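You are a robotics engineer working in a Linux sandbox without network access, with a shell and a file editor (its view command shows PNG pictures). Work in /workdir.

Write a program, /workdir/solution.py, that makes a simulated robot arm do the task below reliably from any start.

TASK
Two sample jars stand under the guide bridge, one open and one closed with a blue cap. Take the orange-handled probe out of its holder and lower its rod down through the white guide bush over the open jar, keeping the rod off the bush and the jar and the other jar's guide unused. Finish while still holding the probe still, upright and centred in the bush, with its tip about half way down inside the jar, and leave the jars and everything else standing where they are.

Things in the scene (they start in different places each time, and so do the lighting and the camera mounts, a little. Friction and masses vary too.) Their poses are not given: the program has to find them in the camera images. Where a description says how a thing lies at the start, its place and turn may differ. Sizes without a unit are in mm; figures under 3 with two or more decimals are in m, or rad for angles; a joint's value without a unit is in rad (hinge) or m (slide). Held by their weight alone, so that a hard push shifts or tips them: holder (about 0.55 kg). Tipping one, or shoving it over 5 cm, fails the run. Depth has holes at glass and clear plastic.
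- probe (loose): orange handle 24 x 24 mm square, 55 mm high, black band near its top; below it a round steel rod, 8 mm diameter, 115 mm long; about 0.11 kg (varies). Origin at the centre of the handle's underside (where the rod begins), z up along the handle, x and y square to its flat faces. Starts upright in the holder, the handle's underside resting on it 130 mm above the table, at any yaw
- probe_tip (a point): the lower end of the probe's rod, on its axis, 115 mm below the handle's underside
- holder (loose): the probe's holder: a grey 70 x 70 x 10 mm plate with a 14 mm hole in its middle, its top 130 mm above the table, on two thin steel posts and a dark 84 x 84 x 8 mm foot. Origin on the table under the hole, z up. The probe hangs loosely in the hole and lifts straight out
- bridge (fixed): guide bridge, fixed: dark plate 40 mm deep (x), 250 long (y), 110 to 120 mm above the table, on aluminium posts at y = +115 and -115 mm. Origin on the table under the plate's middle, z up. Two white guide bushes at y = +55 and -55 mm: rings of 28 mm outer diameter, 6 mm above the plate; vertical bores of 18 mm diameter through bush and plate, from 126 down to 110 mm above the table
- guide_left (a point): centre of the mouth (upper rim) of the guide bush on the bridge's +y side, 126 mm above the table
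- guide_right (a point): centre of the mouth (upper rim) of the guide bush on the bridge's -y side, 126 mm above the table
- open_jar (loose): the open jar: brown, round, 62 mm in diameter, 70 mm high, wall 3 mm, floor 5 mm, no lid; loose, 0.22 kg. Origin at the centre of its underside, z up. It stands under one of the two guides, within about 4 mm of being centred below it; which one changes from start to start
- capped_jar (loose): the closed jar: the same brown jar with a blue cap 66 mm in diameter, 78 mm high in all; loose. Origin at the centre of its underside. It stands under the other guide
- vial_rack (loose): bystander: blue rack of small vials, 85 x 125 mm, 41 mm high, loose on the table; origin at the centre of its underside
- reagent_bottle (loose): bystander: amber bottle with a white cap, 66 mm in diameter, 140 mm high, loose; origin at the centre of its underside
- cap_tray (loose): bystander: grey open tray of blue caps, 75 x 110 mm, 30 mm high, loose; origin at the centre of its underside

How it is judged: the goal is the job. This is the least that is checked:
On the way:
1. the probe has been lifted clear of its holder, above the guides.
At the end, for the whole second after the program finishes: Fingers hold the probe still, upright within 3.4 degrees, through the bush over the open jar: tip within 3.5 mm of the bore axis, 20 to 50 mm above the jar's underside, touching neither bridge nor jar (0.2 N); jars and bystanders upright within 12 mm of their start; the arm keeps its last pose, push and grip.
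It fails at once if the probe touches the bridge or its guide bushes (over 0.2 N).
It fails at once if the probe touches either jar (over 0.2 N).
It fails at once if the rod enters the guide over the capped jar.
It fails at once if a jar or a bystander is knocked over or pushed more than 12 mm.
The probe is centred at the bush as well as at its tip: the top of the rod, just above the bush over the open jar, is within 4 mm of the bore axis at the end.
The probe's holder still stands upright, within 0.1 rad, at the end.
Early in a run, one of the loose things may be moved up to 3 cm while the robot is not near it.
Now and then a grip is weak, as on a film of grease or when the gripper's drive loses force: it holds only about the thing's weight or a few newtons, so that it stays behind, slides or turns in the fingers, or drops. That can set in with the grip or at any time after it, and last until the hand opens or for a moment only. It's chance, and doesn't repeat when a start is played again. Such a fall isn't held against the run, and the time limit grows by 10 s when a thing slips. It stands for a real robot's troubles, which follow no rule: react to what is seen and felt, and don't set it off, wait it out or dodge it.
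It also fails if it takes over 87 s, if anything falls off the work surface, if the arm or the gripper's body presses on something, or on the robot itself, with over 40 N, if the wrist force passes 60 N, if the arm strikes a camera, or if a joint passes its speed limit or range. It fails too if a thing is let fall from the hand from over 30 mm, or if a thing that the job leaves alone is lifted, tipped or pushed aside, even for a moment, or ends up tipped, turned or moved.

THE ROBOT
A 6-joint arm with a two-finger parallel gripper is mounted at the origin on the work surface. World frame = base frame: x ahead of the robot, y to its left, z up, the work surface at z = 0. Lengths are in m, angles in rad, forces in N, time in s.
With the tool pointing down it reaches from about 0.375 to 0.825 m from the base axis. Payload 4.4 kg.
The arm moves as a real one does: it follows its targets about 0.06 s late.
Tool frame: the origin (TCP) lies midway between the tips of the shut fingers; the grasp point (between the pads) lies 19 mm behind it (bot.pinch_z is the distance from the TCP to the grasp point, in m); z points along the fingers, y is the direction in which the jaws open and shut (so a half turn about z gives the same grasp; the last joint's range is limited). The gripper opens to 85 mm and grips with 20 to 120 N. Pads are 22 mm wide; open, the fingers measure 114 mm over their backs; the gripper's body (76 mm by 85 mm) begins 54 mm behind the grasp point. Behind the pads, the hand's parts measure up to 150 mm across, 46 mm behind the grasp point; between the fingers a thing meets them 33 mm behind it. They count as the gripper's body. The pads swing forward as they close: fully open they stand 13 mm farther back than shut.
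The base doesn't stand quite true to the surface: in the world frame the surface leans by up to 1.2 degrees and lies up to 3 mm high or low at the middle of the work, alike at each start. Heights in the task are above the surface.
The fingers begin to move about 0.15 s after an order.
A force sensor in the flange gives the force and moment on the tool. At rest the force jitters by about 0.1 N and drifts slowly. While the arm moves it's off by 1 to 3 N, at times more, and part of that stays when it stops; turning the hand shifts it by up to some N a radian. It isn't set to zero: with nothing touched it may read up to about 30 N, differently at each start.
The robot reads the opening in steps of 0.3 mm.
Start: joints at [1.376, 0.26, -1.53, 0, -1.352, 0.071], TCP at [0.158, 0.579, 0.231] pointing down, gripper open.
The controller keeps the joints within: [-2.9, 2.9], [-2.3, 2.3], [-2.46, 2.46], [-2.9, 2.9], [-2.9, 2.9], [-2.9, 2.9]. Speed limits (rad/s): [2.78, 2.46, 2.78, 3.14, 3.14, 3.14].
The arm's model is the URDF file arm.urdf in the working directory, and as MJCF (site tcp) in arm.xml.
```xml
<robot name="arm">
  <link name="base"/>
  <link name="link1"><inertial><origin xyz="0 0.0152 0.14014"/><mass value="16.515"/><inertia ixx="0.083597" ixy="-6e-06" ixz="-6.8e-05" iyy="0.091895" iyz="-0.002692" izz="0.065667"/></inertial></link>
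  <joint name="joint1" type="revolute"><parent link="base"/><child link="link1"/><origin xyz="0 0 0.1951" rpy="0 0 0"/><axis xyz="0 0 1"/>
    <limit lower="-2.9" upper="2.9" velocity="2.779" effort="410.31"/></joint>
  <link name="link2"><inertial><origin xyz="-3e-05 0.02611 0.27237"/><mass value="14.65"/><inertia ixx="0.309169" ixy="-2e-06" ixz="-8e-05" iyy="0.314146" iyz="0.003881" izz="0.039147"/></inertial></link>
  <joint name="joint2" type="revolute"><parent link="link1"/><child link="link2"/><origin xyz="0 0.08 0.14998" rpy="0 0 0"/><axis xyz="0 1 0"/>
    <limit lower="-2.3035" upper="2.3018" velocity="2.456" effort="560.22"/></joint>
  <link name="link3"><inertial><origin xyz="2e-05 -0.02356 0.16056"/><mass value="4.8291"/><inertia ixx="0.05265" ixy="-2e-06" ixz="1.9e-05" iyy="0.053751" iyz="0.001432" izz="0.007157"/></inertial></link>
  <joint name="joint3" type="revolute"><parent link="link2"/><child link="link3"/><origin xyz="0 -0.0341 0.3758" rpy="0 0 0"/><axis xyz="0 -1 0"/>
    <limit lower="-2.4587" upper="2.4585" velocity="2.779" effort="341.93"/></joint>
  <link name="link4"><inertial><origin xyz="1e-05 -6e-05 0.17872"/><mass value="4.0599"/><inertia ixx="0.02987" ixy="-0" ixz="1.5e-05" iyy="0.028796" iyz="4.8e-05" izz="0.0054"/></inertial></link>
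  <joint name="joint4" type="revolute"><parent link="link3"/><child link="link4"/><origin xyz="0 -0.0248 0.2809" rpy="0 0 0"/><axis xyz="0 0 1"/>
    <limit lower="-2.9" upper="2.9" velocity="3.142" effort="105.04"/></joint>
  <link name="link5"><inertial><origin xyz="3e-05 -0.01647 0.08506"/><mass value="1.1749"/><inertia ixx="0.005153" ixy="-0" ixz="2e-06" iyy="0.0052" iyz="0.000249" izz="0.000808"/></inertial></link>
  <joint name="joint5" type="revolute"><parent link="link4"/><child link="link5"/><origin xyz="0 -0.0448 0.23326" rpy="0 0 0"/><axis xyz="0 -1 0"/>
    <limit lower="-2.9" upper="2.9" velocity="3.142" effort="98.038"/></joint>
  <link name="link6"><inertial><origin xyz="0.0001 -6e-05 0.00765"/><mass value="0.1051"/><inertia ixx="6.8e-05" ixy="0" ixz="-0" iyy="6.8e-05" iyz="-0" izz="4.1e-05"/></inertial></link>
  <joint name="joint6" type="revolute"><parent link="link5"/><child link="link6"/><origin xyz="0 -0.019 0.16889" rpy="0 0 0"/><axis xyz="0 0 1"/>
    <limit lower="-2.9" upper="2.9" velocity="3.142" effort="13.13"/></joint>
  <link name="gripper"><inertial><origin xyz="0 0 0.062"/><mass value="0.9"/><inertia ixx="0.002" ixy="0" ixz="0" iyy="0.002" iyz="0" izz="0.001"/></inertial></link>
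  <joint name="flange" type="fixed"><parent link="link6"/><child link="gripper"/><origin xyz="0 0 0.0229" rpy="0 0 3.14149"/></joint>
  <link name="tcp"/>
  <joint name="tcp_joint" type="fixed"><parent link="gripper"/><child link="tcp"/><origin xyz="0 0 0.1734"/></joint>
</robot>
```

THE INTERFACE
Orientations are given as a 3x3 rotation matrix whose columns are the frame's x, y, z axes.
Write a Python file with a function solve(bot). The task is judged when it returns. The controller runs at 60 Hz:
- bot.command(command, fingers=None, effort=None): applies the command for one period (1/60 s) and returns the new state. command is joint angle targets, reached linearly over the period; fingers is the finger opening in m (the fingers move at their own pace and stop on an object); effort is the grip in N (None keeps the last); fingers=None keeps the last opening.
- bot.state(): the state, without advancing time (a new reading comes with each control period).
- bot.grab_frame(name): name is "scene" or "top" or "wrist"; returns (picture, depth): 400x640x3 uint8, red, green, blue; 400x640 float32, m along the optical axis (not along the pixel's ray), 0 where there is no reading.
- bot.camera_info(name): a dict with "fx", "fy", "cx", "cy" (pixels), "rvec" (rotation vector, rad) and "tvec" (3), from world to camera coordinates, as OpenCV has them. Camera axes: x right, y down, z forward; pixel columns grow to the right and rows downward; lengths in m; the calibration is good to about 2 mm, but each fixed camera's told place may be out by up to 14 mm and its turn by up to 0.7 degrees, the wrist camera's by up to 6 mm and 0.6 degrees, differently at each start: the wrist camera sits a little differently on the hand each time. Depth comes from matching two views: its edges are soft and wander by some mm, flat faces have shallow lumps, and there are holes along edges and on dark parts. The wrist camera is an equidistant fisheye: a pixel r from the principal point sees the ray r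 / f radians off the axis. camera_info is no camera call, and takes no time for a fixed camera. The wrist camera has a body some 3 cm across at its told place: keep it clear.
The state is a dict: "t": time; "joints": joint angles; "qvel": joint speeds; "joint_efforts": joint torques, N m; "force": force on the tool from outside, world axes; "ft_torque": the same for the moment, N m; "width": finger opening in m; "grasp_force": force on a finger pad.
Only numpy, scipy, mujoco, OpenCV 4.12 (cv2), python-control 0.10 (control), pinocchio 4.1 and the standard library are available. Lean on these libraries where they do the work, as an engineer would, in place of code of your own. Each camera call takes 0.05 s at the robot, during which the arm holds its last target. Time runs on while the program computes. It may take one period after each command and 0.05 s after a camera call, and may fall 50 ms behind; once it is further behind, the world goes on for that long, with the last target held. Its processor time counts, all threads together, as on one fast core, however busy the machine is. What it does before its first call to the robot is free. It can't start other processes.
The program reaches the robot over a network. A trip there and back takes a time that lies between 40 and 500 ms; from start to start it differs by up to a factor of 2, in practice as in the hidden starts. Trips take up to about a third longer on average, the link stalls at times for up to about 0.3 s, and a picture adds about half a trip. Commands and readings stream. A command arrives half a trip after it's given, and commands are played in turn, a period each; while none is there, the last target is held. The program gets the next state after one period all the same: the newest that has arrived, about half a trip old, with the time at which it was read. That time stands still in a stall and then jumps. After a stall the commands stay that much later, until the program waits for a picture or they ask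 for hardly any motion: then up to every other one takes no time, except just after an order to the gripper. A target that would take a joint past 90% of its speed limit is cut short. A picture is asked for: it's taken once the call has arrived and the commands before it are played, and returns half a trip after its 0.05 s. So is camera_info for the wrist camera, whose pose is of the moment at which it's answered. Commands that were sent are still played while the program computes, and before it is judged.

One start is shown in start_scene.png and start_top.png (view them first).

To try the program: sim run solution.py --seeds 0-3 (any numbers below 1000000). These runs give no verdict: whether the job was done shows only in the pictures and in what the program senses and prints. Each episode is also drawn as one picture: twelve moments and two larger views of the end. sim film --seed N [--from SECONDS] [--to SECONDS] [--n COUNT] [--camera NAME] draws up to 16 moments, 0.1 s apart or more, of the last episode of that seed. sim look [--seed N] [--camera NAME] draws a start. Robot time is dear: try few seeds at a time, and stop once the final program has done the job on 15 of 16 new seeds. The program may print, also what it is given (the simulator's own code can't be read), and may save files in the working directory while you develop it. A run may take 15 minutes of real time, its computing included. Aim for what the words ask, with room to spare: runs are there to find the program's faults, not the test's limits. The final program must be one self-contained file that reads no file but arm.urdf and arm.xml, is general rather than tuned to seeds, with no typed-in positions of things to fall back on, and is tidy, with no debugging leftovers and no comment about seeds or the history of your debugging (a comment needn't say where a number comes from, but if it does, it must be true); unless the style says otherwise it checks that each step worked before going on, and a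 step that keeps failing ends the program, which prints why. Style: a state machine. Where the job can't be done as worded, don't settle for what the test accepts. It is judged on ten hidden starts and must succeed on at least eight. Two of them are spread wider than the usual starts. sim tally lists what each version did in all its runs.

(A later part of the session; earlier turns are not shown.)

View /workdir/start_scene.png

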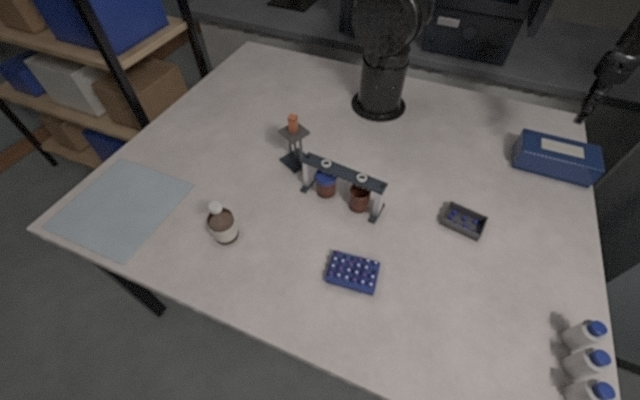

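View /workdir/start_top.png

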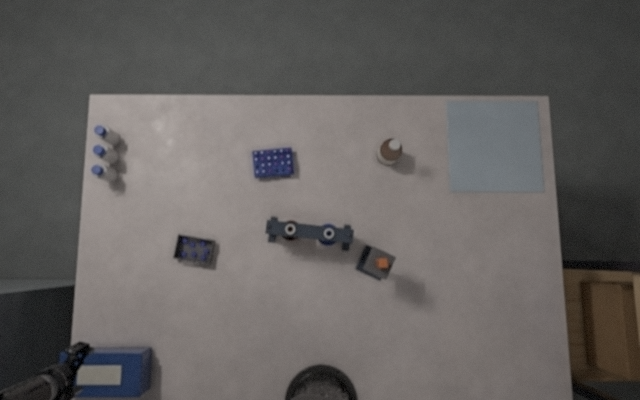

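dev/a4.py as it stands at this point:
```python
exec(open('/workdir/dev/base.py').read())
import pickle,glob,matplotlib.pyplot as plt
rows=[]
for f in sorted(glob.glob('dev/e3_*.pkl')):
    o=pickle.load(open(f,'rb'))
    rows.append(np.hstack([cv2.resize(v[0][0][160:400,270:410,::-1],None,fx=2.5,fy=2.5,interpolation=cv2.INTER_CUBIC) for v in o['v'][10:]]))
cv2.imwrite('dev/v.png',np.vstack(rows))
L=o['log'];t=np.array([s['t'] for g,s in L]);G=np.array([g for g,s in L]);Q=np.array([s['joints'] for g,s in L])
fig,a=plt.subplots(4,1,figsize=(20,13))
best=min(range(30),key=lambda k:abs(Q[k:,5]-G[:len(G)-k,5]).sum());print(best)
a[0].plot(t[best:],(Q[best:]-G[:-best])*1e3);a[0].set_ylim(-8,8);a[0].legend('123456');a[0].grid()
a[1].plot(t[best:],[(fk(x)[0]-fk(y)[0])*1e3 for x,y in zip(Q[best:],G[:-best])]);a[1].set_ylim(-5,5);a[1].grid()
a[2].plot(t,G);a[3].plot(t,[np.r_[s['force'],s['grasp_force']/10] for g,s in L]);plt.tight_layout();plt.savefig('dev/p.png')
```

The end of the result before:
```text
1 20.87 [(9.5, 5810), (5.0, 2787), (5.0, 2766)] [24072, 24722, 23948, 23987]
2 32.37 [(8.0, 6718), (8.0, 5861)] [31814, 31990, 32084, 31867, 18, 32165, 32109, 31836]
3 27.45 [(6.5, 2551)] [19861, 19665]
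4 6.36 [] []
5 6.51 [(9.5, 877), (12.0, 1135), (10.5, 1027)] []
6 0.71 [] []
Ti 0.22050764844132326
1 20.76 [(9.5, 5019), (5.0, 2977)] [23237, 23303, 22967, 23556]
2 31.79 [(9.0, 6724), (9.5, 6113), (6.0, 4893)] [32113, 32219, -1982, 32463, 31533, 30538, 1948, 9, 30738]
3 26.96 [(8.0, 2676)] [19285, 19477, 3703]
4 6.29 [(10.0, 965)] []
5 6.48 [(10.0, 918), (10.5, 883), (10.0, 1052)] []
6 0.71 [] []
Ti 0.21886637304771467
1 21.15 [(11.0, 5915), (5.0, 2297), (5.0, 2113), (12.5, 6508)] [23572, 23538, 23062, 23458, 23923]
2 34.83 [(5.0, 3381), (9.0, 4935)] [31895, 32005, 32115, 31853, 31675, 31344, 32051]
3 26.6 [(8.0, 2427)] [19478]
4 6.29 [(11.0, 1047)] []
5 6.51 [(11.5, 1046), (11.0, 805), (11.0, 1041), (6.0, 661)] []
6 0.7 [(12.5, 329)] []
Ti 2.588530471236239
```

```bash
cd /workdir; cat > solution.py <<'E'
"""Take the probe from its holder and hold it in the open jar, through the guide bush.

States (see Job):
    scan -> survey -> locate -> grasp -> lift -> carry -> align -> insert -> verify
A probe that stays behind or drops sends the job back to locate. One that sits badly
in the fingers is put back in its holder (reseat) and gripped afresh.

Lengths are in m, angles in rad, forces in N and times in s.
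"""
import os
from collections import Counter
from typing import NamedTuple

import cv2
import mujoco
import numpy as np
from scipy import ndimage
from scipy.optimize import least_squares

RATE = 60

# The things.
HANDLE_WIDTH, HANDLE_LENGTH = 0.024, 0.055
ROD_RADIUS, ROD_LENGTH = 0.004, 0.115
BORE_RADIUS, BUSH_RADIUS, BUSH_SPACING = 0.009, 0.014, 0.110
MOUTH_HEIGHT, HOLDER_HEIGHT, CAP_HEIGHT, JAR_HEIGHT = 0.126, 0.130, 0.078, 0.070

# The arm. Friction and servo figures are estimates from its joint torque readings.
JOINT_RANGE = np.array([2.9, 2.3, 2.46, 2.9, 2.9, 2.9]) - 0.06
JOINT_SPEED = np.array([2.78, 2.46, 2.78, 3.14, 3.14, 3.14])
JOINT_FRICTION = np.array([20.5, 32.0, 25.0, 6.3, 6.4, 0.7])
SERVO_STIFFNESS = np.array([6000.0, 8000.0, 4900.0, 1700.0, 1700.0, 400.0])
SERVO_RESET_TIME = 0.25
WRIST_IN_TOOL = np.array([0.0, 0.0, -0.365])

# The plan.
GRIP_EFFORT = 60.0
OPEN_WIDE, OPEN_NARROW = 0.085, 0.050
GRIP_HEIGHT = 0.031             # grasp point above the handle's underside
TRAVEL_HEIGHT = 0.24            # of the empty hand's TCP
CARRY_HEIGHT = 0.185            # of the carried probe's tip
ENTRY_GAP = 0.015               # tip above the mouth at the last look before it goes in
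TIP_GOAL_HEIGHT = JAR_HEIGHT / 2
CENTRING_TOLERANCE = 0.0015
SLIP_TOLERANCE = 0.0025
FORCE_GUARD = 15.0
MAX_FAILURES = 4

# Views of the bridge: turn of the hand, its tilt (rotation vector), TCP-to-bridge distance.
SURVEY_VIEWS = (
    (-1.4, (0.0, 0.0, 0.0), 0.115),
    (-0.4, (0.0, 0.40, 0.0), 0.110),
    (0.6, (0.25, 0.0, 0.0), 0.150),
    (1.7, (0.0, 0.25, 0.0), 0.110),
)


class StepFailed(Exception):
    """A step did not work; `resume` is the state to go on with (default: the same one)."""

    def __init__(self, why, resume=None):
        super().__init__(why)
        self.resume = resume


class ProbeLost(Exception):
    """The fingers no longer hold the probe."""


# ---------------------------------------------------------------- geometry

def unit(v):
    return v / np.linalg.norm(v)


def rotation(vector):
    return cv2.Rodrigues(np.array(vector, float))[0]


def rotation_vector(matrix):
    return cv2.Rodrigues(matrix)[0].ravel()


def axes(z, x_hint):
    """The rotation with this z axis whose x axis is nearest to the hint."""
    z = unit(z)
    y = unit(np.cross(z, x_hint))
    return np.column_stack([np.cross(y, z), y, z])


def heading(angle):
    return np.array([np.cos(angle), np.sin(angle), 0.0])


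def azimuth(point):
    return np.arctan2(point[1], point[0])


def smooth_steps(duration):
    """Minimum-jerk progress from 0 to 1, one value per control period."""
    s = np.linspace(0, 1, int(np.ceil(duration * RATE)) + 1)[1:]
    return s ** 3 * (10 - 15 * s + 6 * s * s)


class Pose(NamedTuple):
    p: np.ndarray
    R: np.ndarray

    @property
    def z(self):
        return self.R[:, 2]

    def world(self, points):
        return np.asarray(points) @ self.R.T + self.p

    def local(self, points):
        return (np.asarray(points) - self.p) @ self.R

    def inverse(self):
        return Pose(-self.p @ self.R, self.R.T)

    def shifted(self, offset):
        return Pose(self.p + offset, self.R)

    def __matmul__(self, other):
        return Pose(self.world(other.p), self.R @ other.R)


def tip_of(probe):
    return probe.p - ROD_LENGTH * probe.z


def surface(slope_x, slope_y, level):
    """The table's frame, so that its local z is the height above the table."""
    return Pose(np.array([0.0, 0.0, level]), axes(np.array([-slope_x, -slope_y, 1.0]), heading(0)))


# ---------------------------------------------------------------- the arm

class Arm:
    """Kinematics and streamed motion."""

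    def __init__(self, bot):
        path = os.path.join(os.path.dirname(os.path.abspath(__file__)), "arm.xml")
        self.model = mujoco.MjModel.from_xml_path(path if os.path.exists(path) else "arm.xml")
        self.data = mujoco.MjData(self.model)
        self.bot = bot
        self.state = bot.state()
        self.target = np.array(self.state["joints"])
        self.holding = False

    def tool(self, joints=None):
        """The tool's pose at these joint angles (default: the present target)."""
        self.data.qpos[:] = self.target if joints is None else joints
        mujoco.mj_kinematics(self.model, self.data)
        return Pose(self.data.site_xpos[0].copy(), self.data.site_xmat[0].reshape(3, 3).copy())

    def solve_near(self, pose, guess):
        """Joint angles near the guess that give this tool pose, or None."""
        joints, jacobian = np.array(guess, float), np.zeros((6, 6))
        for _ in range(40):
            now = self.tool(joints)
            error = np.concatenate([pose.p - now.p, rotation_vector(pose.R @ now.R.T)])
            if np.abs(error).max() < 1e-5:
                return joints if np.all(np.abs(joints) < JOINT_RANGE) else None
            mujoco.mj_comPos(self.model, self.data)
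            mujoco.mj_jacSite(self.model, self.data, jacobian[:3], jacobian[3:], 0)
            step = np.linalg.solve(jacobian.T @ jacobian + 1e-6 * np.eye(6), jacobian.T @ error)
            joints += step * min(1.0, 0.4 / np.abs(step).max())
        return None

    def solve(self, pose):
        """Elbow-up joint angles for this tool pose, clear of the singularities, or None."""
        turn = azimuth(pose.world(WRIST_IN_TOOL))
        twist = (turn - azimuth(pose.R[:, 0]) + np.pi) % (2 * np.pi) - np.pi
        joints = self.solve_near(pose, [turn, 0.3, -1.5, 0.0, -1.3, twist])
        return joints if joints is not None and joints[2] < -0.2 and joints[4] < -0.15 else None

    def step(self, offset=0.0, **gripper):
        self.state = self.bot.command(self.target + offset, **gripper)
        if self.holding and self.state["width"] < 0.7 * HANDLE_WIDTH:
            raise ProbeLost("the fingers closed on nothing")

    def wait(self, duration):
        for _ in range(round(duration * RATE)):
            self.step()

    def settle(self):
        """Wait until the readings show the arm at rest at its target."""
        calm = 0
        for _ in range(3 * RATE):
            self.step()
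            arrived = np.abs(self.state["joints"] - self.target).max() < 0.008
            calm = calm + 1 if arrived and np.abs(self.state["qvel"]).max() < 0.006 else 0
            if calm >= 5:
                return
        raise StepFailed("the arm does not come to rest at its target")

    def set_fingers(self, opening):
        """Order the fingers to an opening and wait until they are there or have gripped."""
        self.holding = False
        self.step(fingers=opening, effort=GRIP_EFFORT)
        for _ in range(2 * RATE):
            self.step()
            gripped = opening < HANDLE_WIDTH and self.state["grasp_force"] > 0.8 * GRIP_EFFORT
            if gripped or abs(self.state["width"] - opening) < 0.002:
                return

    def travel(self, joints, pace=1.0):
        """A free move in joint space."""
        if joints is None:
            raise StepFailed("the pose is out of reach")
        start, span = self.target, joints - self.target
        duration = max(0.5, 3.1 * np.abs(span / JOINT_SPEED).max(), 1.5 * np.abs(span[:3]).max() ** 0.5)
        for s in smooth_steps(duration / pace):
            self.target = start + s * span
            self.step()
        self.settle()

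    def glide(self, goal, speed, guard=FORCE_GUARD):
        """An accurate straight move at this mean speed, which stops at an opposing force.

        A joint that reverses sticks until its servo has wound up against the friction,
        which would throw the tool some mm off the line. That torque is fed forward as
        a passing offset of the target, which the servo's integrator then takes over.
        """
        start = self.tool()
        span, turn = goal.p - start.p, rotation_vector(goal.R @ start.R.T)
        length = np.linalg.norm(span) + 1e-9

        def joints_at(s):
            joints = self.solve_near(Pose(start.p + s * span, rotation(s * turn) @ start.R), self.target)
            if joints is None:
                raise StepFailed("the straight move leaves the arm's reach")
            return joints

        moving = np.abs(joints_at(1.0) - self.target) + np.abs(joints_at(0.5) - self.target) > 0.001
        duration = max(0.6, length / speed, 5.0 * length ** 0.5, 2.0 * np.linalg.norm(turn))
        self.step()
        rest_force = self.state["force"]
        torque, taken_over = self.friction_torque(), self.friction_torque()
        ramp = JOINT_FRICTION / (0.1 * RATE)
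        for s in np.concatenate([np.zeros(RATE // 6), smooth_steps(duration)]):
            self.target = joints_at(s)
            wanted = JOINT_FRICTION * np.sign(joints_at(s + 0.05) - self.target)
            torque += moving * np.clip(wanted - torque, -ramp, ramp)
            self.step((torque - taken_over) / SERVO_STIFFNESS)
            taken_over += (torque - taken_over) / (SERVO_RESET_TIME * RATE)
            if guard and (rest_force - self.state["force"]) @ span / length > guard:
                self.travel(joints_at(max(0.0, s - 0.025 / length)))
                raise StepFailed("the hand met something on its way")
        self.settle()

    def friction_torque(self):
        """What the resting joints' motors apply beyond holding up the arm."""
        self.data.qpos[:] = self.state["joints"]
        mujoco.mj_forward(self.model, self.data)
        excess = self.state["joint_efforts"] - self.data.qfrc_bias
        return np.clip(excess, -1.3 * JOINT_FRICTION, 1.3 * JOINT_FRICTION)


# ---------------------------------------------------------------- cameras

class Camera:
    """A camera's optics and its told pose."""

    def __init__(self, info, fisheye):
        self.fisheye = fisheye
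        self.focal = np.array([info["fx"], info["fy"]])
        self.centre = np.array([info["cx"], info["cy"]])
        self.told = Pose(np.ravel(info["tvec"]), rotation(info["rvec"])).inverse()
        slopes = (np.dstack(np.meshgrid(np.arange(640), np.arange(400))) - self.centre) / self.focal
        if fisheye:
            angle = np.linalg.norm(slopes, axis=-1, keepdims=True) + 1e-12
            slopes *= np.tan(angle) / angle
        self.rays = np.dstack([slopes, np.ones((400, 640))])

    def pixels(self, points):
        across, ahead = points[..., :2], points[..., 2:]
        if not self.fisheye:
            return self.centre + self.focal * across / ahead
        radius = np.linalg.norm(across, axis=-1, keepdims=True) + 1e-12
        return self.centre + self.focal * across * np.arctan2(radius, ahead) / radius


class View:
    """A picture with its depth, the pose it was taken from and, at the wrist, the tool's."""

    def __init__(self, camera, frame, pose, tool=None):
        self.camera, self.tool = camera, tool
        self.colour, self.depth = frame[0].astype(np.float32), frame[1]
        self.valid = self.depth > 0
        self.place(pose)

    def place(self, pose):
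        self.pose = pose
        points = self.camera.rays * self.depth[..., None]
        self.cloud = pose.world(points.reshape(-1, 3)).reshape(points.shape)

    def whiteness(self, points):
        """The picture's weakest colour channel at a 2-D array of world points."""
        pixels = self.camera.pixels(self.pose.local(points)).astype(np.float32)
        return cv2.remap(self.colour, pixels, None, cv2.INTER_CUBIC).min(axis=-1)

    def orange(self):
        red, green, blue = cv2.split(cv2.blur(self.colour, (3, 3)))
        return self.valid & (red > 1.22 * green) & (red > 1.35 * blue) & (red > blue + 14) & (green > 0.92 * blue)


def fit_table(view, around, radius):
    """The table's frame from the depth within a radius of a point."""
    points = view.cloud[::3, ::3][view.valid[::3, ::3]]
    points = points[(np.abs(points[:, 2]) < 0.05) & (np.linalg.norm((points - around)[:, :2], axis=1) < radius)]
    design, keep = np.c_[points[:, :2], np.ones(len(points))], np.ones(len(points), bool)
    for _ in range(5):
        if keep.sum() < 200:
            raise StepFailed("the table is not in view")
        plane = np.linalg.lstsq(design[keep], points[keep, 2], rcond=None)[0]
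        misfit = np.abs(design @ plane - points[:, 2])
        keep = misfit < 3.5 * np.median(misfit)
    return surface(*plane)


def find_bushes(view, table, around, reach, cell):
    """Both bush mouths, roughly: two white rings the right way apart on a raised bar."""
    ticks = np.arange(-reach, reach, cell)
    grid = np.dstack([*np.meshgrid(ticks, ticks), np.full((len(ticks),) * 2, MOUTH_HEIGHT)])
    grid[..., :2] += table.local(around)[:2]
    plan = view.whiteness(table.world(grid))
    half = round(0.019 / cell)
    radius = cell * np.hypot(*np.mgrid[-half:half + 1, -half:half + 1])
    ring = (radius > BORE_RADIUS) & (radius < BUSH_RADIUS)
    bore, plate = radius < 0.7 * BORE_RADIUS, (radius > BUSH_RADIUS + 0.002) & (radius < 0.020)
    on_ring, in_bore, on_plate = (cv2.filter2D(plan, -1, part / part.sum()) for part in (ring, bore, plate))
    contrast = on_ring - np.maximum(in_bore, on_plate)
    peaks = (contrast == ndimage.maximum_filter(contrast, 2 * half + 1)) & (contrast > 6)

    points = table.local(view.cloud[view.valid])
    raised = points[np.abs(points[:, 2] - 0.121) < 0.015]
    raised = raised[::1 + len(raised) // 4000, :2]
    rings = [(c, at) for c, at in zip(contrast[peaks], grid[peaks])
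             if np.sum(np.abs(raised - at[:2]).max(axis=1) < 0.02) > 25]
    pairs = [(min(c1, c2), a, b) for i, (c1, a) in enumerate(rings) for c2, b in rings[:i]
             if abs(np.linalg.norm(a - b) - BUSH_SPACING) < 0.008
             and np.sum(np.abs(raised - (a + b)[:2] / 2).max(axis=1) < 0.015) > 15]
    if not pairs:
        raise StepFailed("the guide bushes are not in view")
    return table.world(np.array(max(pairs, key=lambda pair: pair[0])[1:]))


def fit_mouth(view, table, guess):
    """A bush mouth's centre: across from the ring's two edges, in height from its depth."""
    angles = np.linspace(0, 2 * np.pi, 60, endpoint=False)
    spokes = np.c_[np.cos(angles), np.sin(angles), np.zeros(60)]
    radii = np.arange(0.006, 0.017, 0.0001)
    inner = radii < (BORE_RADIUS + BUSH_RADIUS) / 2
    mouth = Pose(guess, table.R)
    u, v = np.clip(view.camera.pixels(view.pose.local(guess)).astype(int) - 45, 0, None)
    nearby = view.cloud[v:v + 90, u:u + 90][view.valid[v:v + 90, u:u + 90]]
    for _ in range(3):
        points = mouth.local(nearby)
        on_top = (np.abs(np.hypot(points[:, 0], points[:, 1]) - 0.0115) < 0.001) & (np.abs(points[:, 2]) < 0.008)
        if on_top.sum() < 15:
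            raise StepFailed("there is no depth on the guide bush")
        sight = mouth.p - view.pose.p
        mouth = mouth.shifted(sight * np.median(points[on_top, 2]) / (sight @ table.z))
        profiles = view.whiteness(mouth.world(spokes[:, None] * radii[:, None]))
        slopes = ndimage.gaussian_filter1d(profiles, 3, axis=1, order=1)
        bore = radii[inner][slopes[:, inner].argmax(axis=1)] - BORE_RADIUS
        rim = radii[~inner][slopes[:, ~inner].argmin(axis=1)] - BUSH_RADIUS
        clean = np.abs(rim - bore) < 0.0012
        if clean.sum() < 25:
            raise StepFailed("the guide bush's ring is not clearly seen")
        fit = least_squares(lambda x: spokes[clean, :2] @ x[:2] + x[2] - (bore + rim)[clean] / 2,
                            np.zeros(3), loss="soft_l1", f_scale=0.0002)
        mouth = Pose(mouth.world([*fit.x[:2], 0.0]), table.R)
    return mouth.p


def calibrate(sightings, mount):
    """Fit the camera mount, both mouths and the table to views from several hand poses.

    A sighting is (view, mouths, table) as measured with the given, uncorrected mount.
    """
    middle = np.mean([mouths for _, mouths, _ in sightings], axis=0)
    corners = 0.15 * np.array([[1, 1, 0], [1, -1, 0], [-1, 1, 0], [-1, -1, 0]])
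    seen = [(view.tool, view.pose.local(mouths),
             view.pose.local(table.world(corners + middle.mean(axis=0) * [1, 1, 0])))
            for view, mouths, table in sightings]

    def unpack(x):
        return mount @ Pose(x[:3], rotation(x[3:6])), middle + x[6:12].reshape(2, 3), surface(*x[12:])

    def misfit(x):
        camera, mouths, table = unpack(x)
        rings = [((tool @ camera).world(at) - mouths).ravel() for tool, at, _ in seen]
        flats = [0.5 * table.local((tool @ camera).world(at))[:, 2] for tool, _, at in seen]
        return np.concatenate(rings + flats + [0.05 * x[:3], 0.03 * x[3:6]])

    fit = least_squares(misfit, np.zeros(15), method="lm")
    return (*unpack(fit.x), np.abs(fit.fun[:6 * len(seen)]).max())


def blue_share(views, table, mouth):
    """How much of the jar top below this mouth looks blue."""
    colours = []
    for view in views:
        points = Pose(mouth, table.R).local(view.cloud[::2, ::2]) + [0, 0, MOUTH_HEIGHT]
        on_jar = (view.valid[::2, ::2] & (np.hypot(points[..., 0], points[..., 1]) < 0.036)
                  & (points[..., 2] > JAR_HEIGHT - 0.02) & (points[..., 2] < CAP_HEIGHT + 0.006))
        colours.append(view.colour[::2, ::2][on_jar])
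    red, _, blue = np.concatenate(colours).T
    if len(red) < 30:
        raise StepFailed("no jar is seen below a guide")
    return np.mean(blue > 1.2 * red + 3)


def handle_points(view, table, near=None):
    """Surface points of the most orange patch of about the handle's size, or None."""
    labels, count = ndimage.label(view.orange())
    best, best_score = None, 0.0
    for label, box in enumerate(ndimage.find_objects(labels), 1):
        patch = labels[box] == label
        if patch.sum() < 15:
            continue
        points = view.cloud[box][patch]
        middle = np.median(points, axis=0)
        spread = np.linalg.norm(points - middle, axis=1)
        area = len(points) * np.sum((middle - view.pose.p) ** 2) / view.camera.focal.prod()
        if not (0.008 < table.local(middle)[2] < 0.23 and 0.2 < np.hypot(*middle[:2]) < 1.0
                and 3e-4 < area < 4e-3 and np.median(spread) < 0.024):
            continue
        if near is not None and np.linalg.norm(middle - near) > 0.08:
            continue
        red, green, blue = np.median(view.colour[box][patch], axis=0)
        score = (red - blue) ** 2 / red + (green - blue)
        if score > best_score:
            best, best_score = points[spread < 0.06], score
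    return best


def outline(points):
    """Centre, long direction and sides (long first) of the rectangle round the points' x, y."""
    corners = cv2.boxPoints(cv2.minAreaRect((1000 * points[:, :2]).astype(np.float32))).astype(float) / 1000
    short, long = sorted([corners[1] - corners[0], corners[2] - corners[1]], key=np.linalg.norm)
    return corners.mean(axis=0), np.append(unit(long), 0.0), np.linalg.norm([long, short], axis=1)


def fit_resting_probe(view, table, handle):
    """The pose of the probe standing in a hole, or lying where it fell."""
    points = table.local(handle)
    top = points[np.abs(points[:, 2] - np.percentile(points[:, 2], 85)) < 0.0025]
    if len(top) > 50 and np.median(top[:, 2]) > ROD_LENGTH:
        centre, side, size = outline(top)
        if np.abs(size - HANDLE_WIDTH).max() < 0.004:
            origin = np.append(centre, np.median(top[:, 2]) - HANDLE_LENGTH)
            return table @ Pose(origin, axes(np.array([0.0, 0.0, 1.0]), side))

    # The biggest flat face of the handle gives the axis, and the rod tells its sense.
    trios = handle[np.random.default_rng(0).integers(len(handle), size=(80, 3))]
    normals = np.cross(trios[:, 1] - trios[:, 0], trios[:, 2] - trios[:, 0])
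    normals /= np.linalg.norm(normals, axis=1, keepdims=True) + 1e-12
    flat = (np.abs(handle @ normals.T - np.sum(normals * trios[:, 0], axis=1)) < 0.0012) & normals.any(axis=1)
    points = handle[flat[:, flat.sum(axis=0).argmax()]]
    along, _, normal = np.linalg.svd(points - points.mean(axis=0), full_matrices=False)[2]
    face = Pose(points.mean(axis=0), axes(normal * np.sign(normal @ (view.pose.p - points[0])), along))
    centre, side, size = outline(face.local(points))
    if np.abs(size - [HANDLE_LENGTH, HANDLE_WIDTH]).max() > 0.012:
        return None
    middle = face.world([*centre, -HANDLE_WIDTH / 2])
    offsets = view.cloud[view.valid] - middle
    offsets = offsets[np.abs(np.linalg.norm(offsets, axis=1) - 0.075) < 0.04]
    offsets = offsets[table.local(offsets + middle)[:, 2] > 0.005]
    offsets += 0.8 * ROD_RADIUS * unit(middle - view.pose.p)
    axis = face.R @ side
    rod = offsets[np.linalg.norm(np.cross(offsets, axis), axis=1) < 0.008]
    rod = max(rod[rod @ axis > 0], rod[rod @ axis < 0], key=len)
    if len(rod) < 30:
        return None
    axis = -unit(np.median(rod / np.linalg.norm(rod, axis=1, keepdims=True), axis=0))
    return Pose(middle - axis * HANDLE_LENGTH / 2, axes(axis, face.z))


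def fit_held_probe(view, expected):
    """The probe's pose in the tool frame, or None if it isn't between the pads.

    The flat pads keep it in the tool's x-z plane, where it can slide and pivot.
    """
    def in_tool(mask):
        return view.tool.local(view.cloud[cv2.erode(mask.astype(np.uint8), np.ones((3, 3))) > 0])

    def frame(pitch):
        return rotation([0, pitch, 0]) * [1, -1, -1]

    orange = view.orange()
    handle = in_tool(orange)
    handle = handle[(np.abs(handle[:, 1]) < 0.007) & (np.linalg.norm(handle + [0, 0, 0.005], axis=1) < 0.065)]
    if len(handle) < 150:
        return None

    def corner(pitch):
        """How well the handle's front and top faces fit at this pitch, and where they are."""
        x, _, z = (handle[::3] @ frame(pitch)).T
        front, top = np.percentile(x, 85), np.percentile(z, 98) - 0.0007
        return np.minimum(np.minimum(np.abs(x - front), np.abs(z - top)), 0.002).mean(), pitch, front, top

    pitch = np.arctan2(-expected.z[0], -expected.z[2])
    _, pitch, front, top = min(map(corner, pitch + np.arange(-0.7, 0.71, 0.025)))
    probe = Pose(frame(pitch) @ [front - HANDLE_WIDTH / 2, 0, top - HANDLE_LENGTH], frame(pitch))

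    # The handle's front face and the rod's crest give points of the axis: fit a line to them.
    others = in_tool(view.valid & ~orange & (view.depth < 0.33))
    others = others[np.abs(others[:, 1]) < 0.6 * ROD_RADIUS]
    for gate in (0.005, 0.0025, 0.0015):
        face, rod = probe.local(handle), probe.local(others)
        face[:, 0] -= HANDLE_WIDTH / 2
        rod[:, 0] -= np.sqrt(ROD_RADIUS ** 2 - rod[:, 1] ** 2)
        stations = []
        for points, levels in ((face, np.arange(0.01, 0.04, 0.01)), (rod, np.arange(-0.10, -0.025, 0.01))):
            for level in levels:
                band = points[(np.abs(points[:, 2] - level) < 0.005) & (np.abs(points[:, 0]) < gate)]
                if len(band) >= 4 and np.ptp(band[:, 2]) > 0.004:
                    stations.append((level, np.median(band[:, 0])))
        if len(stations) < 3:
            return None
        slope, offset = np.polyfit(*np.transpose(stations), 1)
        probe = probe @ Pose(np.array([offset, 0, 0]), rotation([0, slope, 0]))
    return probe


def hand_hits(tool, obstacles):
    """How many points lie in the half-open hand, or in its way as it comes in along z."""
    x, y, z = tool.local(obstacles).T
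    fingers = (np.abs(x) < 0.013) & (np.abs(y) < OPEN_NARROW / 2 + 0.018) & (z < 0.001)
    linkage = (np.abs(x) < 0.024) & (np.abs(y) < 0.075) & (z < -0.035)
    body = (np.hypot(x, y) < 0.056) & (z < -0.068)
    camera = (np.abs(x - 0.065) < 0.04) & (np.abs(y + 0.013) < 0.03) & (z < -0.115)
    return np.sum(fingers | linkage | body | camera)


# ---------------------------------------------------------------- the state machine

class Job:
    """Each state is a method that does one step, checks it and returns the next state."""

    def __init__(self, bot):
        self.bot = bot
        self.arm = Arm(bot)
        self.cameras = {name: Camera(bot.camera_info(name), name == "wrist") for name in ("wrist", "top", "scene")}
        self.mount = self.arm.tool().inverse() @ self.cameras["wrist"].told
        self.table = None       # the table's frame
        self.bridge = None      # the point midway between the two mouths
        self.mouth = None       # the mouth of the bush over the open jar
        self.seat = None        # where the probe stood in its holder
        self.hint = None        # where the handle is expected
        self.resting = None     # the probe's pose before it is gripped
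        self.obstacles = None   # surface points around it
        self.held = None        # the probe's pose in the tool frame

    def run(self):
        state, failures = self.scan, Counter()
        while state is not None:
            name = state.__name__
            self.say(name)
            try:
                state = state()
                continue
            except ProbeLost as error:
                why, state = error, self.recover
            except StepFailed as error:
                why, state = error, error.resume or state
            failures[name] += 1
            self.say(f"{name} failed: {why}")
            if failures[name] >= MAX_FAILURES:
                self.say(f"giving up: {name} failed {MAX_FAILURES} times")
                return

    def say(self, text):
        print(f"[{self.bot.state()['t']:5.1f} s] {text}")

    # ---- states

    def scan(self):
        """Find the table and the bridge roughly with a fixed camera."""
        middle = np.array([0.55, 0.0, 0.0])
        for name in ("top", "scene"):
            view = self.look_from(name)
            try:
                self.table = fit_table(view, middle, 0.5)
                self.bridge = find_bushes(view, self.table, middle, 0.6, 0.0025).mean(axis=0)
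            except StepFailed:
                continue
            handle = handle_points(view, self.table)
            self.hint = None if handle is None else np.median(handle, axis=0)
            return self.survey
        raise StepFailed("neither fixed camera shows the guide bridge")

    def survey(self):
        """Look at the bridge from several sides: calibrate the wrist camera, pick the guide."""
        sightings = []
        for turn, tilt, distance in SURVEY_VIEWS:
            try:
                self.arm.travel(self.viewpoint(self.bridge, turn, tilt, distance))
                view = self.look()
                table = fit_table(view, self.bridge, 0.28)
                mouths = np.array([fit_mouth(view, table, guess)
                                   for guess in find_bushes(view, table, self.bridge, 0.12, 0.001)])
            except StepFailed as error:
                self.say(f"view skipped: {error}")
                continue
            if sightings and np.linalg.norm(mouths[0] - sightings[0][1][0]) > BUSH_SPACING / 2:
                mouths = mouths[::-1]
            sightings.append((view, mouths, table))
        if len(sightings) < 3:
            raise StepFailed("too few views show both bushes", self.scan)
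        mount, mouths, table, misfit = calibrate(sightings, self.mount)
        if misfit > 0.0015:
            raise StepFailed(f"the views of the bushes disagree by {1000 * misfit:.1f} mm")
        self.mount, self.table = mount, table
        views = [view for view, _, _ in sightings]
        for view in views:
            view.place(view.tool @ mount)
        blue = [blue_share(views, table, mouth) for mouth in mouths]
        if abs(blue[0] - blue[1]) < 0.3:
            raise StepFailed("the capped jar can't be told from the open one")
        self.mouth = mouths[np.argmin(blue)]
        self.say(f"open guide at {self.mouth.round(4)}; the views agree within {1000 * misfit:.1f} mm")
        return self.locate

    def locate(self):
        """Measure the resting probe from above."""
        if self.hint is None:
            self.hint = self.search()
        hint, self.hint = self.hint, None
        for _ in range(3):
            distance = max(0.055, TRAVEL_HEIGHT - self.height(hint))
            self.arm.travel(self.viewpoint(hint, np.clip(self.arm.target[5], -1, 1), (0, 0, 0), distance))
            view = self.look()
            handle = handle_points(view, self.table, hint)
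            if handle is None:
                raise StepFailed("the handle is not where it was expected")
            expected, hint = hint, np.median(handle, axis=0)
            self.resting = fit_resting_probe(view, self.table, handle)
            if self.resting is not None and np.linalg.norm(hint - expected) < 0.04:
                break
        else:
            raise StepFailed("the probe's pose can't be made out")
        if abs(self.height(self.resting.p) - HOLDER_HEIGHT) < 0.008 and not self.over_guide(self.resting.p):
            self.seat = self.resting.p if self.resting.z @ self.table.z > 0.99 else self.seat
        points = view.cloud[::2, ::2][view.valid[::2, ::2]]
        x, y, z = self.resting.local(points).T
        on_probe = (np.hypot(x, y) < np.where(z > -0.006, 0.022, 0.009)) & (z < HANDLE_LENGTH + 0.008)
        heights = self.height(points)
        self.obstacles = points[~on_probe & (heights > 0.006) & (heights < 0.2)]
        self.hint = hint
        return self.grasp

    def grasp(self):
        """Come in along the fingers and close them on two flat faces of the handle."""
        try:
            grip, standoff, above = self.plan_grasp()
            self.arm.step(fingers=OPEN_NARROW)
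            self.arm.travel(self.arm.solve(above))
            if np.linalg.norm(above.p - standoff.p) > 0.02:
                self.arm.glide(standoff, 0.12)
            self.arm.glide(grip, 0.05)
            self.arm.set_fingers(0.0)
            if abs(self.arm.state["width"] - HANDLE_WIDTH) > 0.003:
                raise StepFailed(f"the fingers stopped at {1000 * self.arm.state['width']:.0f} mm")
            if self.grip_is_weak():
                raise StepFailed("the grip has no force")
        except StepFailed as error:
            raise StepFailed(str(error), self.recover)
        self.arm.holding = True
        self.held = grip.inverse() @ self.resting
        return self.lift

    def lift(self):
        """Draw the probe up, and see that it came along before its tip leaves the hole."""
        self.rise(0.075)
        _, slip = self.check_probe()
        if self.resting.z @ self.table.z > 0.99:
            if slip > 2 * SLIP_TOLERANCE or self.grip_is_weak():
                self.rise(self.height(self.resting.p) - self.height(self.probe().p) + 0.001)
                raise StepFailed("the grip doesn't hold", self.recover)
            self.rise(CARRY_HEIGHT - self.height(tip_of(self.probe())))
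        else:
            self.rise(CARRY_HEIGHT + ROD_LENGTH + 0.04 - self.height(self.probe().p), 0.12)
        return self.carry

    def carry(self):
        """Bring the probe, upright, over the open jar's guide."""
        self.carry_over(self.mouth)
        return self.align

    def align(self):
        """With rod and bush in one picture, centre the rod and lower it to just above the mouth."""
        slips = 0
        for _ in range(6):
            view, slip = self.check_probe()
            slips += slip > SLIP_TOLERANCE
            if slips > 1 or self.grip_is_weak() or self.grip_is_shallow():
                raise StepFailed("the grip doesn't hold", self.reseat)
            mouth = fit_mouth(view, self.table, self.mouth)
            self.mouth = (self.mouth + mouth) / 2
            at_tip, at_top, tip_height = self.offsets(view.tool @ self.held)
            gap = tip_height - MOUTH_HEIGHT
            if slip > SLIP_TOLERANCE:
                self.arm.glide(self.upright_over(self.mouth, CARRY_HEIGHT), 0.05)
            elif max(at_tip, at_top) < CENTRING_TOLERANCE and gap < ENTRY_GAP + 0.005:
                return self.insert
            else:
                self.arm.glide(self.upright_over(self.mouth, MOUTH_HEIGHT + ENTRY_GAP), 0.04)
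        raise StepFailed("the rod doesn't come to the bore's axis")

    def insert(self):
        """Lower the rod along the bore's axis in one even stroke."""
        try:
            self.arm.glide(self.upright_over(self.mouth, TIP_GOAL_HEIGHT), 0.04, guard=8.0)
        except StepFailed as error:
            raise StepFailed(str(error), self.withdraw)
        return self.verify

    def verify(self):
        """Check that the probe is held still, centred and at the right depth."""
        view, slip = self.check_probe(rod_in_view=False)
        at_tip, at_top, tip_height = self.offsets(view.tool @ self.held)
        if self.grip_is_weak():
            raise StepFailed("the grip has lost its force", self.withdraw)
        if slip > SLIP_TOLERANCE or abs(tip_height - TIP_GOAL_HEIGHT) > 0.005:
            raise StepFailed("the probe has slid in the fingers", self.insert)
        if max(at_tip, at_top) > CENTRING_TOLERANCE:
            raise StepFailed("the rod is off the bore's axis", self.insert)
        self.say(f"done: tip {1000 * tip_height:.1f} mm above the table and {1000 * at_tip:.1f} mm off the axis")
        return None

    def withdraw(self):
        """Draw the rod back out of the guide."""
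        self.rise(CARRY_HEIGHT - self.height(tip_of(self.probe())), 0.04)
        return self.align

    def reseat(self):
        """Stand the probe in its holder again, to grip it afresh."""
        self.rise(CARRY_HEIGHT - self.height(tip_of(self.probe())))
        self.carry_over(self.seat)
        self.check_probe()
        self.arm.glide(self.upright_over(self.seat, HOLDER_HEIGHT + ENTRY_GAP), 0.05)
        self.arm.glide(self.upright_over(self.seat, HOLDER_HEIGHT - ROD_LENGTH + 0.002), 0.05, guard=8.0)
        return self.recover

    def recover(self):
        """Open the hand and back it off, to look for the probe again."""
        self.arm.holding = False
        self.arm.settle()
        low = self.height(self.arm.tool().p) < TRAVEL_HEIGHT - 0.01
        if self.held is not None:
            self.hint = self.probe().world([0, 0, HANDLE_LENGTH]) if low else None
        self.held = None
        if low:
            self.arm.set_fingers(OPEN_NARROW)
            self.rise(TRAVEL_HEIGHT - self.height(self.arm.tool().p), 0.1)
        self.arm.set_fingers(OPEN_WIDE)
        return self.locate

    # ---- sensing

    def look_from(self, name):
        camera = self.cameras[name]
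        return View(camera, self.bot.grab_frame(name), camera.told)

    def look(self):
        """A wrist picture, taken again if the arm crept meanwhile."""
        for _ in range(4):
            before = self.bot.state()["joints"]
            frame = self.bot.grab_frame("wrist")
            self.arm.step()
            if np.abs(self.arm.state["joints"] - before).max() < 0.001:
                break
        tool = self.arm.tool(self.arm.state["joints"])
        return View(self.cameras["wrist"], frame, tool @ self.mount, tool)

    def search(self):
        """The handle's rough place from any camera, swinging the arm aside if none sees it."""
        for name in ("wrist", "top", "scene"):
            view = self.look() if name == "wrist" else self.look_from(name)
            handle = handle_points(view, self.table if name == "wrist" else fit_table(view, self.bridge, 0.5))
            if handle is not None:
                return np.median(handle, axis=0)
        self.arm.travel(self.arm.target + [0.7 if self.arm.target[0] < 0.5 else -1.4, 0, 0, 0, 0, 0])
        raise StepFailed("no camera shows the probe")

    def check_probe(self, rod_in_view=True):
        """Measure the probe in the hand; returns the view and how far its tip has slipped."""
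        view = self.look()
        held = fit_held_probe(view, self.held)
        if held is None:
            raise StepFailed("the probe can't be made out between the fingers")
        if not rod_in_view:
            held = self.held.shifted(self.held.z * self.held.local(held.p)[2])
        slip = np.linalg.norm(tip_of(held) - tip_of(self.held))
        if slip > SLIP_TOLERANCE:
            self.say(f"the probe's tip has moved {1000 * slip:.1f} mm in the hand")
        self.held = held
        return view, slip

    def grip_is_weak(self):
        return self.arm.state["grasp_force"] < 0.4 * GRIP_EFFORT

    def grip_is_shallow(self):
        """Whether too little of the handle is left between the pads."""
        return HANDLE_LENGTH - self.held.local(np.zeros(3))[2] < 0.02

    def height(self, points):
        return self.table.local(points)[..., 2]

    def probe(self):
        return self.arm.tool() @ self.held

    def over_guide(self, point):
        return np.linalg.norm((point - self.mouth)[:2]) < BUSH_RADIUS

    def offsets(self, probe):
        """The distances of the rod's tip and top from the bore's axis, and the tip's height."""
        tip, top = Pose(self.mouth, self.table.R).local([tip_of(probe), probe.p])
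        return np.hypot(*tip[:2]), np.hypot(*top[:2]), self.height(tip_of(probe))

    # ---- planning and moving

    def viewpoint(self, point, turn, tilt, distance):
        """Joint angles that show the wrist camera a point this far beyond the fingers."""
        R = axes(np.array([0.0, 0.0, -1.0]), heading(azimuth(point) - turn)) @ rotation(tilt)
        tool = Pose(point - R @ [0.04, 0.0, distance], R)
        for inward in (0.0, 0.04, -0.04, 0.08, -0.08):
            joints = self.arm.solve(tool.shifted(-inward * heading(azimuth(point))))
            if joints is not None:
                return joints
        return None

    def effort_to_reach(self, *poses):
        """Joint travel to the first pose; infinite unless all are safely within reach."""
        solutions = []
        for pose in poses:
            joints = self.arm.solve(pose)
            wrist = pose.world(WRIST_IN_TOOL)
            if joints is None or any(np.linalg.norm(wrist - self.cameras[name].told.p) < 0.2
                                     for name in ("top", "scene")):
                return np.inf
            solutions.append(joints)
        return np.abs(solutions[0] - self.arm.target).max() + np.ptp(solutions, axis=0).max()

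    def plan_grasp(self):
        """Tool poses at the grip, just short of it, and above that at travel height.

        A standing probe is gripped along its axis. A lying one is gripped at a slant,
        with the camera over the rod, and is later held upright by a slanting hand.
        """
        plans = []
        for slant in (0.0,) if self.resting.z @ self.table.z > 0.9 else (0.3, 0.55, 0.8, 1.0):
            for quarter in range(4):
                R = self.resting.R @ (rotation([0, 0, quarter * np.pi / 2]) * [1, -1, -1]) @ rotation([0, -slant, 0])
                lean = np.arccos(np.clip(-R[:, 2] @ self.table.z, -1, 1))
                if lean > 1.05:
                    continue
                for along in (GRIP_HEIGHT,) if slant == 0 else (GRIP_HEIGHT, 0.018, 0.044):
                    grip = Pose(self.resting.world([0, 0, along]) + self.bot.pinch_z * R[:, 2], R)
                    tips = grip.world([[x, y, 0] for x in (-0.011, 0.011) for y in (-0.035, 0.035)])
                    hoist = max(0.0, 0.004 - self.height(tips).min())
                    grip = grip.shifted(hoist * self.table.z)
                    standoff = grip.shifted(-(0.09 if slant == 0 else 0.05) * grip.z)
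                    above = standoff.shifted(max(0.0, TRAVEL_HEIGHT - self.height(standoff.p)) * self.table.z)
                    hits = hand_hits(grip, self.obstacles)
                    if hoist < 0.016 and hits < 25:
                        cost = (0.3 * self.effort_to_reach(above, standoff, grip) + slant ** 2 + lean ** 2
                                + 0.05 * hits + 10 * abs(along - GRIP_HEIGHT))
                        plans.append((cost, grip, standoff, above))
        plans = [plan for plan in plans if np.isfinite(plan[0])]
        if not plans:
            raise StepFailed("there is no free grasp within reach")
        return min(plans, key=lambda plan: plan[0])[1:]

    def upright_over(self, hole, tip_height, turn=0.0):
        """The tool pose that stands the held probe on a hole's axis, tip at this height."""
        R = axes(self.table.z, rotation(turn * self.table.z) @ np.cross(self.probe().R[:, 1], self.table.z))
        origin = hole + (tip_height + ROD_LENGTH - self.height(hole)) * self.table.z
        return Pose(origin, R) @ self.held.inverse()

    def carry_over(self, hole):
        """Carry the probe over a hole, turned so that the whole way down is within reach."""
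        def effort(turn):
            return self.effort_to_reach(*(self.upright_over(hole, h, turn) for h in (CARRY_HEIGHT, 0.01)))

        turns = azimuth(hole) - azimuth(self.arm.tool().p) + np.arange(12) * np.pi / 6
        self.arm.travel(self.arm.solve(self.upright_over(hole, CARRY_HEIGHT, min(turns, key=effort))), pace=0.7)

    def rise(self, distance, speed=0.06):
        self.arm.glide(self.arm.tool().shifted(distance * self.table.z), speed, guard=None)


def solve(bot):
    cv2.setNumThreads(1)
    Job(bot).run()
E
cat > dev/h.py <<'E'
# development harness: runs solution.py, recording everything it senses
import numpy as np,pickle,traceback
np.set_printoptions(precision=4,suppress=True,linewidth=150)
S={'__file__':'/workdir/solution.py','__name__':'sol'}
exec(compile(open('/workdir/solution.py').read(),'solution.py','exec'),S)
FAULT=None
class W:
    def __init__(s,b):s.b=b;s.pinch_z=b.pinch_z;s.log=[];s.frames=[];s.info={};s.phase='';s.job=None;s.n=0;s.mem={}
    def state(s):return s.b.state()
    def command(s,q,**k):
        s.n+=1
        if FAULT:k=FAULT(s,k)
        r=s.b.command(q,**k);s.log.append((s.phase,s.job.arm.target.copy(),r,None if s.job.held is None else tuple(s.job.held)));return r
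    def grab_frame(s,n):
        f=s.b.grab_frame(n);s.frames.append((s.phase,n,f,s.b.state()));return f
    def camera_info(s,n):
        s.info[n]=s.b.camera_info(n);return s.info[n]
def solve(bot):
    S['cv2'].setNumThreads(1)
    w=W(bot);j=w.job=S['Job'](w);say=j.say;line=[];w.key=int(abs(w.info['top']['tvec'][0])*1e6)
    def say2(t):
        if ' ' not in t:w.phase=t;w.n=0;line.append('%s@%.1f'%(t,bot.state()['t']))
        else:say(t)
    j.say=say2
    fh,fm,bs=S['fit_held_probe'],S['fit_mouth'],S['blue_share'];H=[];B=[]
    def fh2(v,e):
        r=fh(v,e);H.append('none' if r is None else '(x%.1f z%.1f tip%.1f F%.0f)'%(r.p[0]*1e3,r.p[2]*1e3,S['tip_of'](r)[0]*1e3,bot.state()['grasp_force']));return r
    def fm2(v,t,g):
        r=fm(v,t,g)
        if w.phase!='survey':H.append('m%s'%((r-g)*1e3).round(1))
        return r
    def bs2(*a):
        r=bs(*a);B.append(round(float(r),2));return r
    S.update(fit_held_probe=fh2,fit_mouth=fm2,blue_share=bs2)
    try:j.run()
    except Exception:print(traceback.format_exc())
    finally:
        S.update(fit_held_probe=fh,fit_mouth=fm,blue_share=bs)
        print('key',w.key,' '.join(line));print(' '.join(H))
        e=[0]
        for ph,g,s,h in w.log:
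            if h and ph in('insert','verify','withdraw'):
                P=S['Pose'](j.mouth,j.table.R).inverse()@j.arm.tool(s['joints'])@S['Pose'](*h)
                if S['tip_of'](P)[2]<0:e.append(np.hypot(*(P.p-P.z*P.p[2]/P.z[2])[:2]))
        print('blue',B,'normal',j.table.z,'lvl %.4f'%j.table.world([.55,0,0])[2],'mount',j.mount.p,'max off in bore %.2f'%(max(e)*1e3))
        pickle.dump(dict(log=w.log,frames=w.frames,info=w.info,mount=tuple(j.mount),table=tuple(j.table),mouth=j.mouth),open('/workdir/dev/r_%d.pkl'%w.key,'wb'))
E
cat > dev/t1.py <<'E'
import sys;sys.path.insert(0,'/workdir')
from solution import *
import pickle,glob,time
np.set_printoptions(precision=4,suppress=True,linewidth=150)
for f in sorted(glob.glob('dev/e3_*.pkl')):
    o=pickle.load(open(f,'rb'))
    class B:
        state=lambda s:o['s'];camera_info=lambda s,n:o[n][1];grab_frame=lambda s,n:o[n][0]
    j=Job(B());t=time.time();j.scan();print('scan',j.bridge,j.hint,time.time()-t)
    v=j.look_from('scene');tb=fit_table(v,j.bridge,.5);print(find_bushes(v,tb,j.bridge,.6,.0025).mean(0),np.median(handle_points(v,tb),0))
    def V(i):
        T=j.arm.tool(o['v'][i][1]['joints']);return View(j.cameras['wrist'],o['v'][i][0],T@j.mount,T)
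    S=[];t=time.time()
    for i in range(6):
        v=V(i);tb=fit_table(v,j.bridge,.28)
        try:m=np.array([fit_mouth(v,tb,g) for g in find_bushes(v,tb,j.bridge,.12,.001)])
        except StepFailed as e:print(i,e);continue
        S.append((v,m[np.argsort(m[:,1])],tb))
    print(time.time()-t)
    for s in (S[:4],S[2:],S):
        mo,m,tb,e=calibrate(s,j.mount);print((mo.p-j.mount.p)*1e3,rotation_vector(j.mount.R.T@mo.R),m.ravel(),np.linalg.norm(m[0]-m[1]),tb.local(m)[:,2],tb.z,tb.p[2],e)
    for v,mm,_ in S:print(((v.tool@mo).world(v.pose.local(mm))-m).ravel()*1e3)
    j.mount=mo
    for i in(6,7):
        v=V(i);r=fit_resting_probe(v,tb,handle_points(v,tb));print(r.p,tb.local(r.p)[2],np.degrees(azimuth(r.R[:,0]))%90)
    for i in range(10,15):
        v=V(i);t=time.time();h=fit_held_probe(v,v.tool.inverse()@r);print(h.p*1e3,tip_of(h)*1e3,time.time()-t, v.tool.local([r.p,tip_of(r)]).ravel()*1e3 if i==10 else '')
E
python dev/t1.py
```

```text
scan [0.6349 0.076  0.1382] [ 0.4729 -0.2397  0.1684] 0.10014677047729492
[0.6175 0.0838 0.1206] [ 0.4623 -0.2263  0.1458]
0 the guide bush's ring is not clearly seen
0.3886299133300781
[ 4.4701 -0.6552  1.7651] [-0.0012 -0.0011 -0.012 ] [0.6209 0.0189 0.1276 0.623  0.1286 0.1283] 0.10973465970155623 [0.1257 0.1256] [-0.0026 -0.008   1.    ] 4.640564128445349e-05 0.0006214725905629437
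[ 3.8248 -0.7466  1.9284] [ 0.002  -0.0008 -0.0029] [0.6203 0.0188 0.1276 0.6234 0.1286 0.1281] 0.10979562358737464 [0.1258 0.1257] [-0.0015 -0.0049  1.    ] 0.0008215983434699843 0.0008591632726716314
[ 4.4183 -0.6642  1.6377] [-0.0009 -0.0005 -0.0134] [0.621  0.0187 0.1278 0.6229 0.1285 0.1286] 0.10972785356254859 [0.1257 0.1257] [-0.0032 -0.0076  1.    ] -7.238362180593639e-05 0.0008347291871189377
[-0.0366  0.2717 -0.1294 -0.0468  0.062   0.01  ]
[ 0.0322 -0.143  -0.0791  0.0695 -0.1383 -0.0846]
[-0.2913  0.0902 -0.6718 -0.3759  0.3357 -0.8347]
[ 0.1397 -0.0897  0.4074  0.0975 -0.0997  0.2235]
[ 0.1559 -0.1292  0.4729  0.2556 -0.1597  0.6858]
[ 0.4607 -0.2436  0.1288] 0.12921861005483193 78.04139079944767
[ 0.4608 -0.2425  0.1287] 0.12910119784718213 78.94982187375466
[-0.004   0.     18.2218] [ -0.4788   0.     133.2208] 0.01883697509765625 [  0.0571  -1.0005  18.5909   0.2276  -1.9337 133.587 ]
[-0.0939  0.     18.3256] [ -1.0592   0.     133.3215] 0.017057418823242188 
[ 0.1439  0.     18.3239] [  0.2789   0.     133.3239] 0.010895252227783203 
[ 0.1265  0.     18.3781] [  0.4713   0.     133.3776] 0.010796070098876953 
[ 0.2276  0.     18.3886] [  0.257    0.     133.3886] 0.010579824447631836 
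scan [0.5486 0.1047 0.1363] [ 0.461  -0.1104  0.1762] 0.08847951889038086
[0.5336 0.1033 0.1415] [ 0.4554 -0.1087  0.1802]
0.3454701900482178
[ 2.6834 -3.0824  3.0746] [ 0.0015  0.0096 -0.0029] [0.5145 0.0531 0.128  0.5614 0.1525 0.1289] 0.10989987681180009 [0.1259 0.1259] [-0.0029 -0.0079  1.    ] 0.0001917074819194871 0.0002545287024968146
[ 2.9704 -3.0875  3.281 ] [ 0.0015  0.0106 -0.0034] [0.515  0.0527 0.128  0.5619 0.1521 0.1289] 0.10991767724819608 [0.1259 0.1259] [-0.0037 -0.0072  1.    ] -0.00018110856250022072 0.0005912101802547642
[ 2.6178 -2.9415  3.8094] [ 0.0017  0.0105 -0.0048] [0.515  0.0529 0.1274 0.5617 0.1524 0.1283] 0.10986537248057753 [0.1259 0.1259] [-0.0037 -0.0074  1.    ] -0.000806800550309828 0.0005494460628071018
[ 0.0418  0.2498  0.0425 -0.0317  0.2035  0.073 ]
[-0.0307  0.2427 -0.0514 -0.1091  0.13   -0.164 ]
[-0.193  -0.4235 -0.3713 -0.0276 -0.3013 -0.2402]
[-0.2661  0.0554 -0.4046 -0.2485  0.2301 -0.4377]
[ 0.1201 -0.0917  0.2463  0.1369 -0.0847  0.2195]
[ 0.328  -0.0328  0.5384  0.2801 -0.1775  0.5494]
[ 0.4552 -0.1128  0.1298] 0.1297803846409444 29.623423169708914
[ 0.4552 -0.1122  0.1298] 0.1297268337348595 26.144764396952535
[ 0.4049  0.     20.1763] [  1.8567   0.     135.1671] 0.015358924865722656 [  0.8039  -0.3594  20.462    1.5712  -0.9431 135.4579]
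[ 1.2678  0.     20.1988] [  6.8181   0.     135.0648] 0.014392852783203125 
[ 0.3067  0.     20.087 ] [  0.7174   0.     135.0863] 0.011247396469116211 
[ 0.4006  0.     20.1217] [  0.8041   0.     135.121 ] 0.010728836059570312 
[ 0.383   0.     20.1409] [  0.7819   0.     135.1402] 0.010658979415893555 
scan [0.6336 0.195  0.1302] [ 0.5238 -0.3422  0.1537] 0.0722508430480957
[0.6512 0.1763 0.1239] [ 0.5462 -0.3576  0.1506]
0.3540778160095215
[1.4362 3.4351 3.7831] [ 0.0028  0.0047 -0.0082] [0.651  0.122  0.1284 0.6374 0.2306 0.1293] 0.10949419929988329 [0.1254 0.1255] [-0.0036 -0.0079  1.    ] -0.0002968647004066137 0.0007369668705878851
[1.9264 3.1944 3.13  ] [ 0.0018  0.0068 -0.0101] [0.6516 0.1216 0.1293 0.6378 0.2302 0.1301] 0.10948882536605063 [0.1253 0.1255] [-0.0033 -0.0071  1.    ] 0.0008922999157539575 0.0008977203729072514
[1.5058 3.5302 3.8902] [ 0.0023  0.0059 -0.0101] [0.6514 0.1218 0.1285 0.6376 0.2304 0.1293] 0.10947804146532474 [0.1254 0.1255] [-0.0039 -0.0072  1.    ] -0.0002986887455450438 0.0009695054649936363
[ 0.0723  0.1859  0.2211 -0.0824  0.2673  0.2381]
[-0.1261  0.1983 -0.0308 -0.1365  0.0532 -0.1448]
[-0.0201 -0.3436  0.1862  0.0372 -0.2663  0.2096]
[-0.3791  0.1302 -0.9695 -0.2992  0.1777 -0.8369]
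[0.2568 0.0586 0.2603 0.2765 0.025  0.2363]
[ 0.1962 -0.2294  0.3326  0.2044 -0.2569  0.2977]
[ 0.5349 -0.3639  0.1276] 0.12844858451755975 46.490452511207
[ 0.5349 -0.3631  0.128 ] 0.12886497591781038 47.896406005851276
[-0.0272  0.     21.0106] [ -0.0066   0.     136.0106] 0.015244483947753906 [ -0.6276  -1.1323  20.6331  -0.8844  -2.0402 135.6293]
[-0.1148  0.     20.9806] [ -0.2785   0.     135.9805] 0.013810396194458008 
[-0.1769  0.     21.0437] [ -0.943    0.     136.0412] 0.010630369186401367 
[-0.2327  0.     21.0439] [ -1.2379   0.     136.0395] 0.010583162307739258 
[-0.1452  0.     21.071 ] [ -0.7579   0.     136.0694] 0.00998377799987793
```

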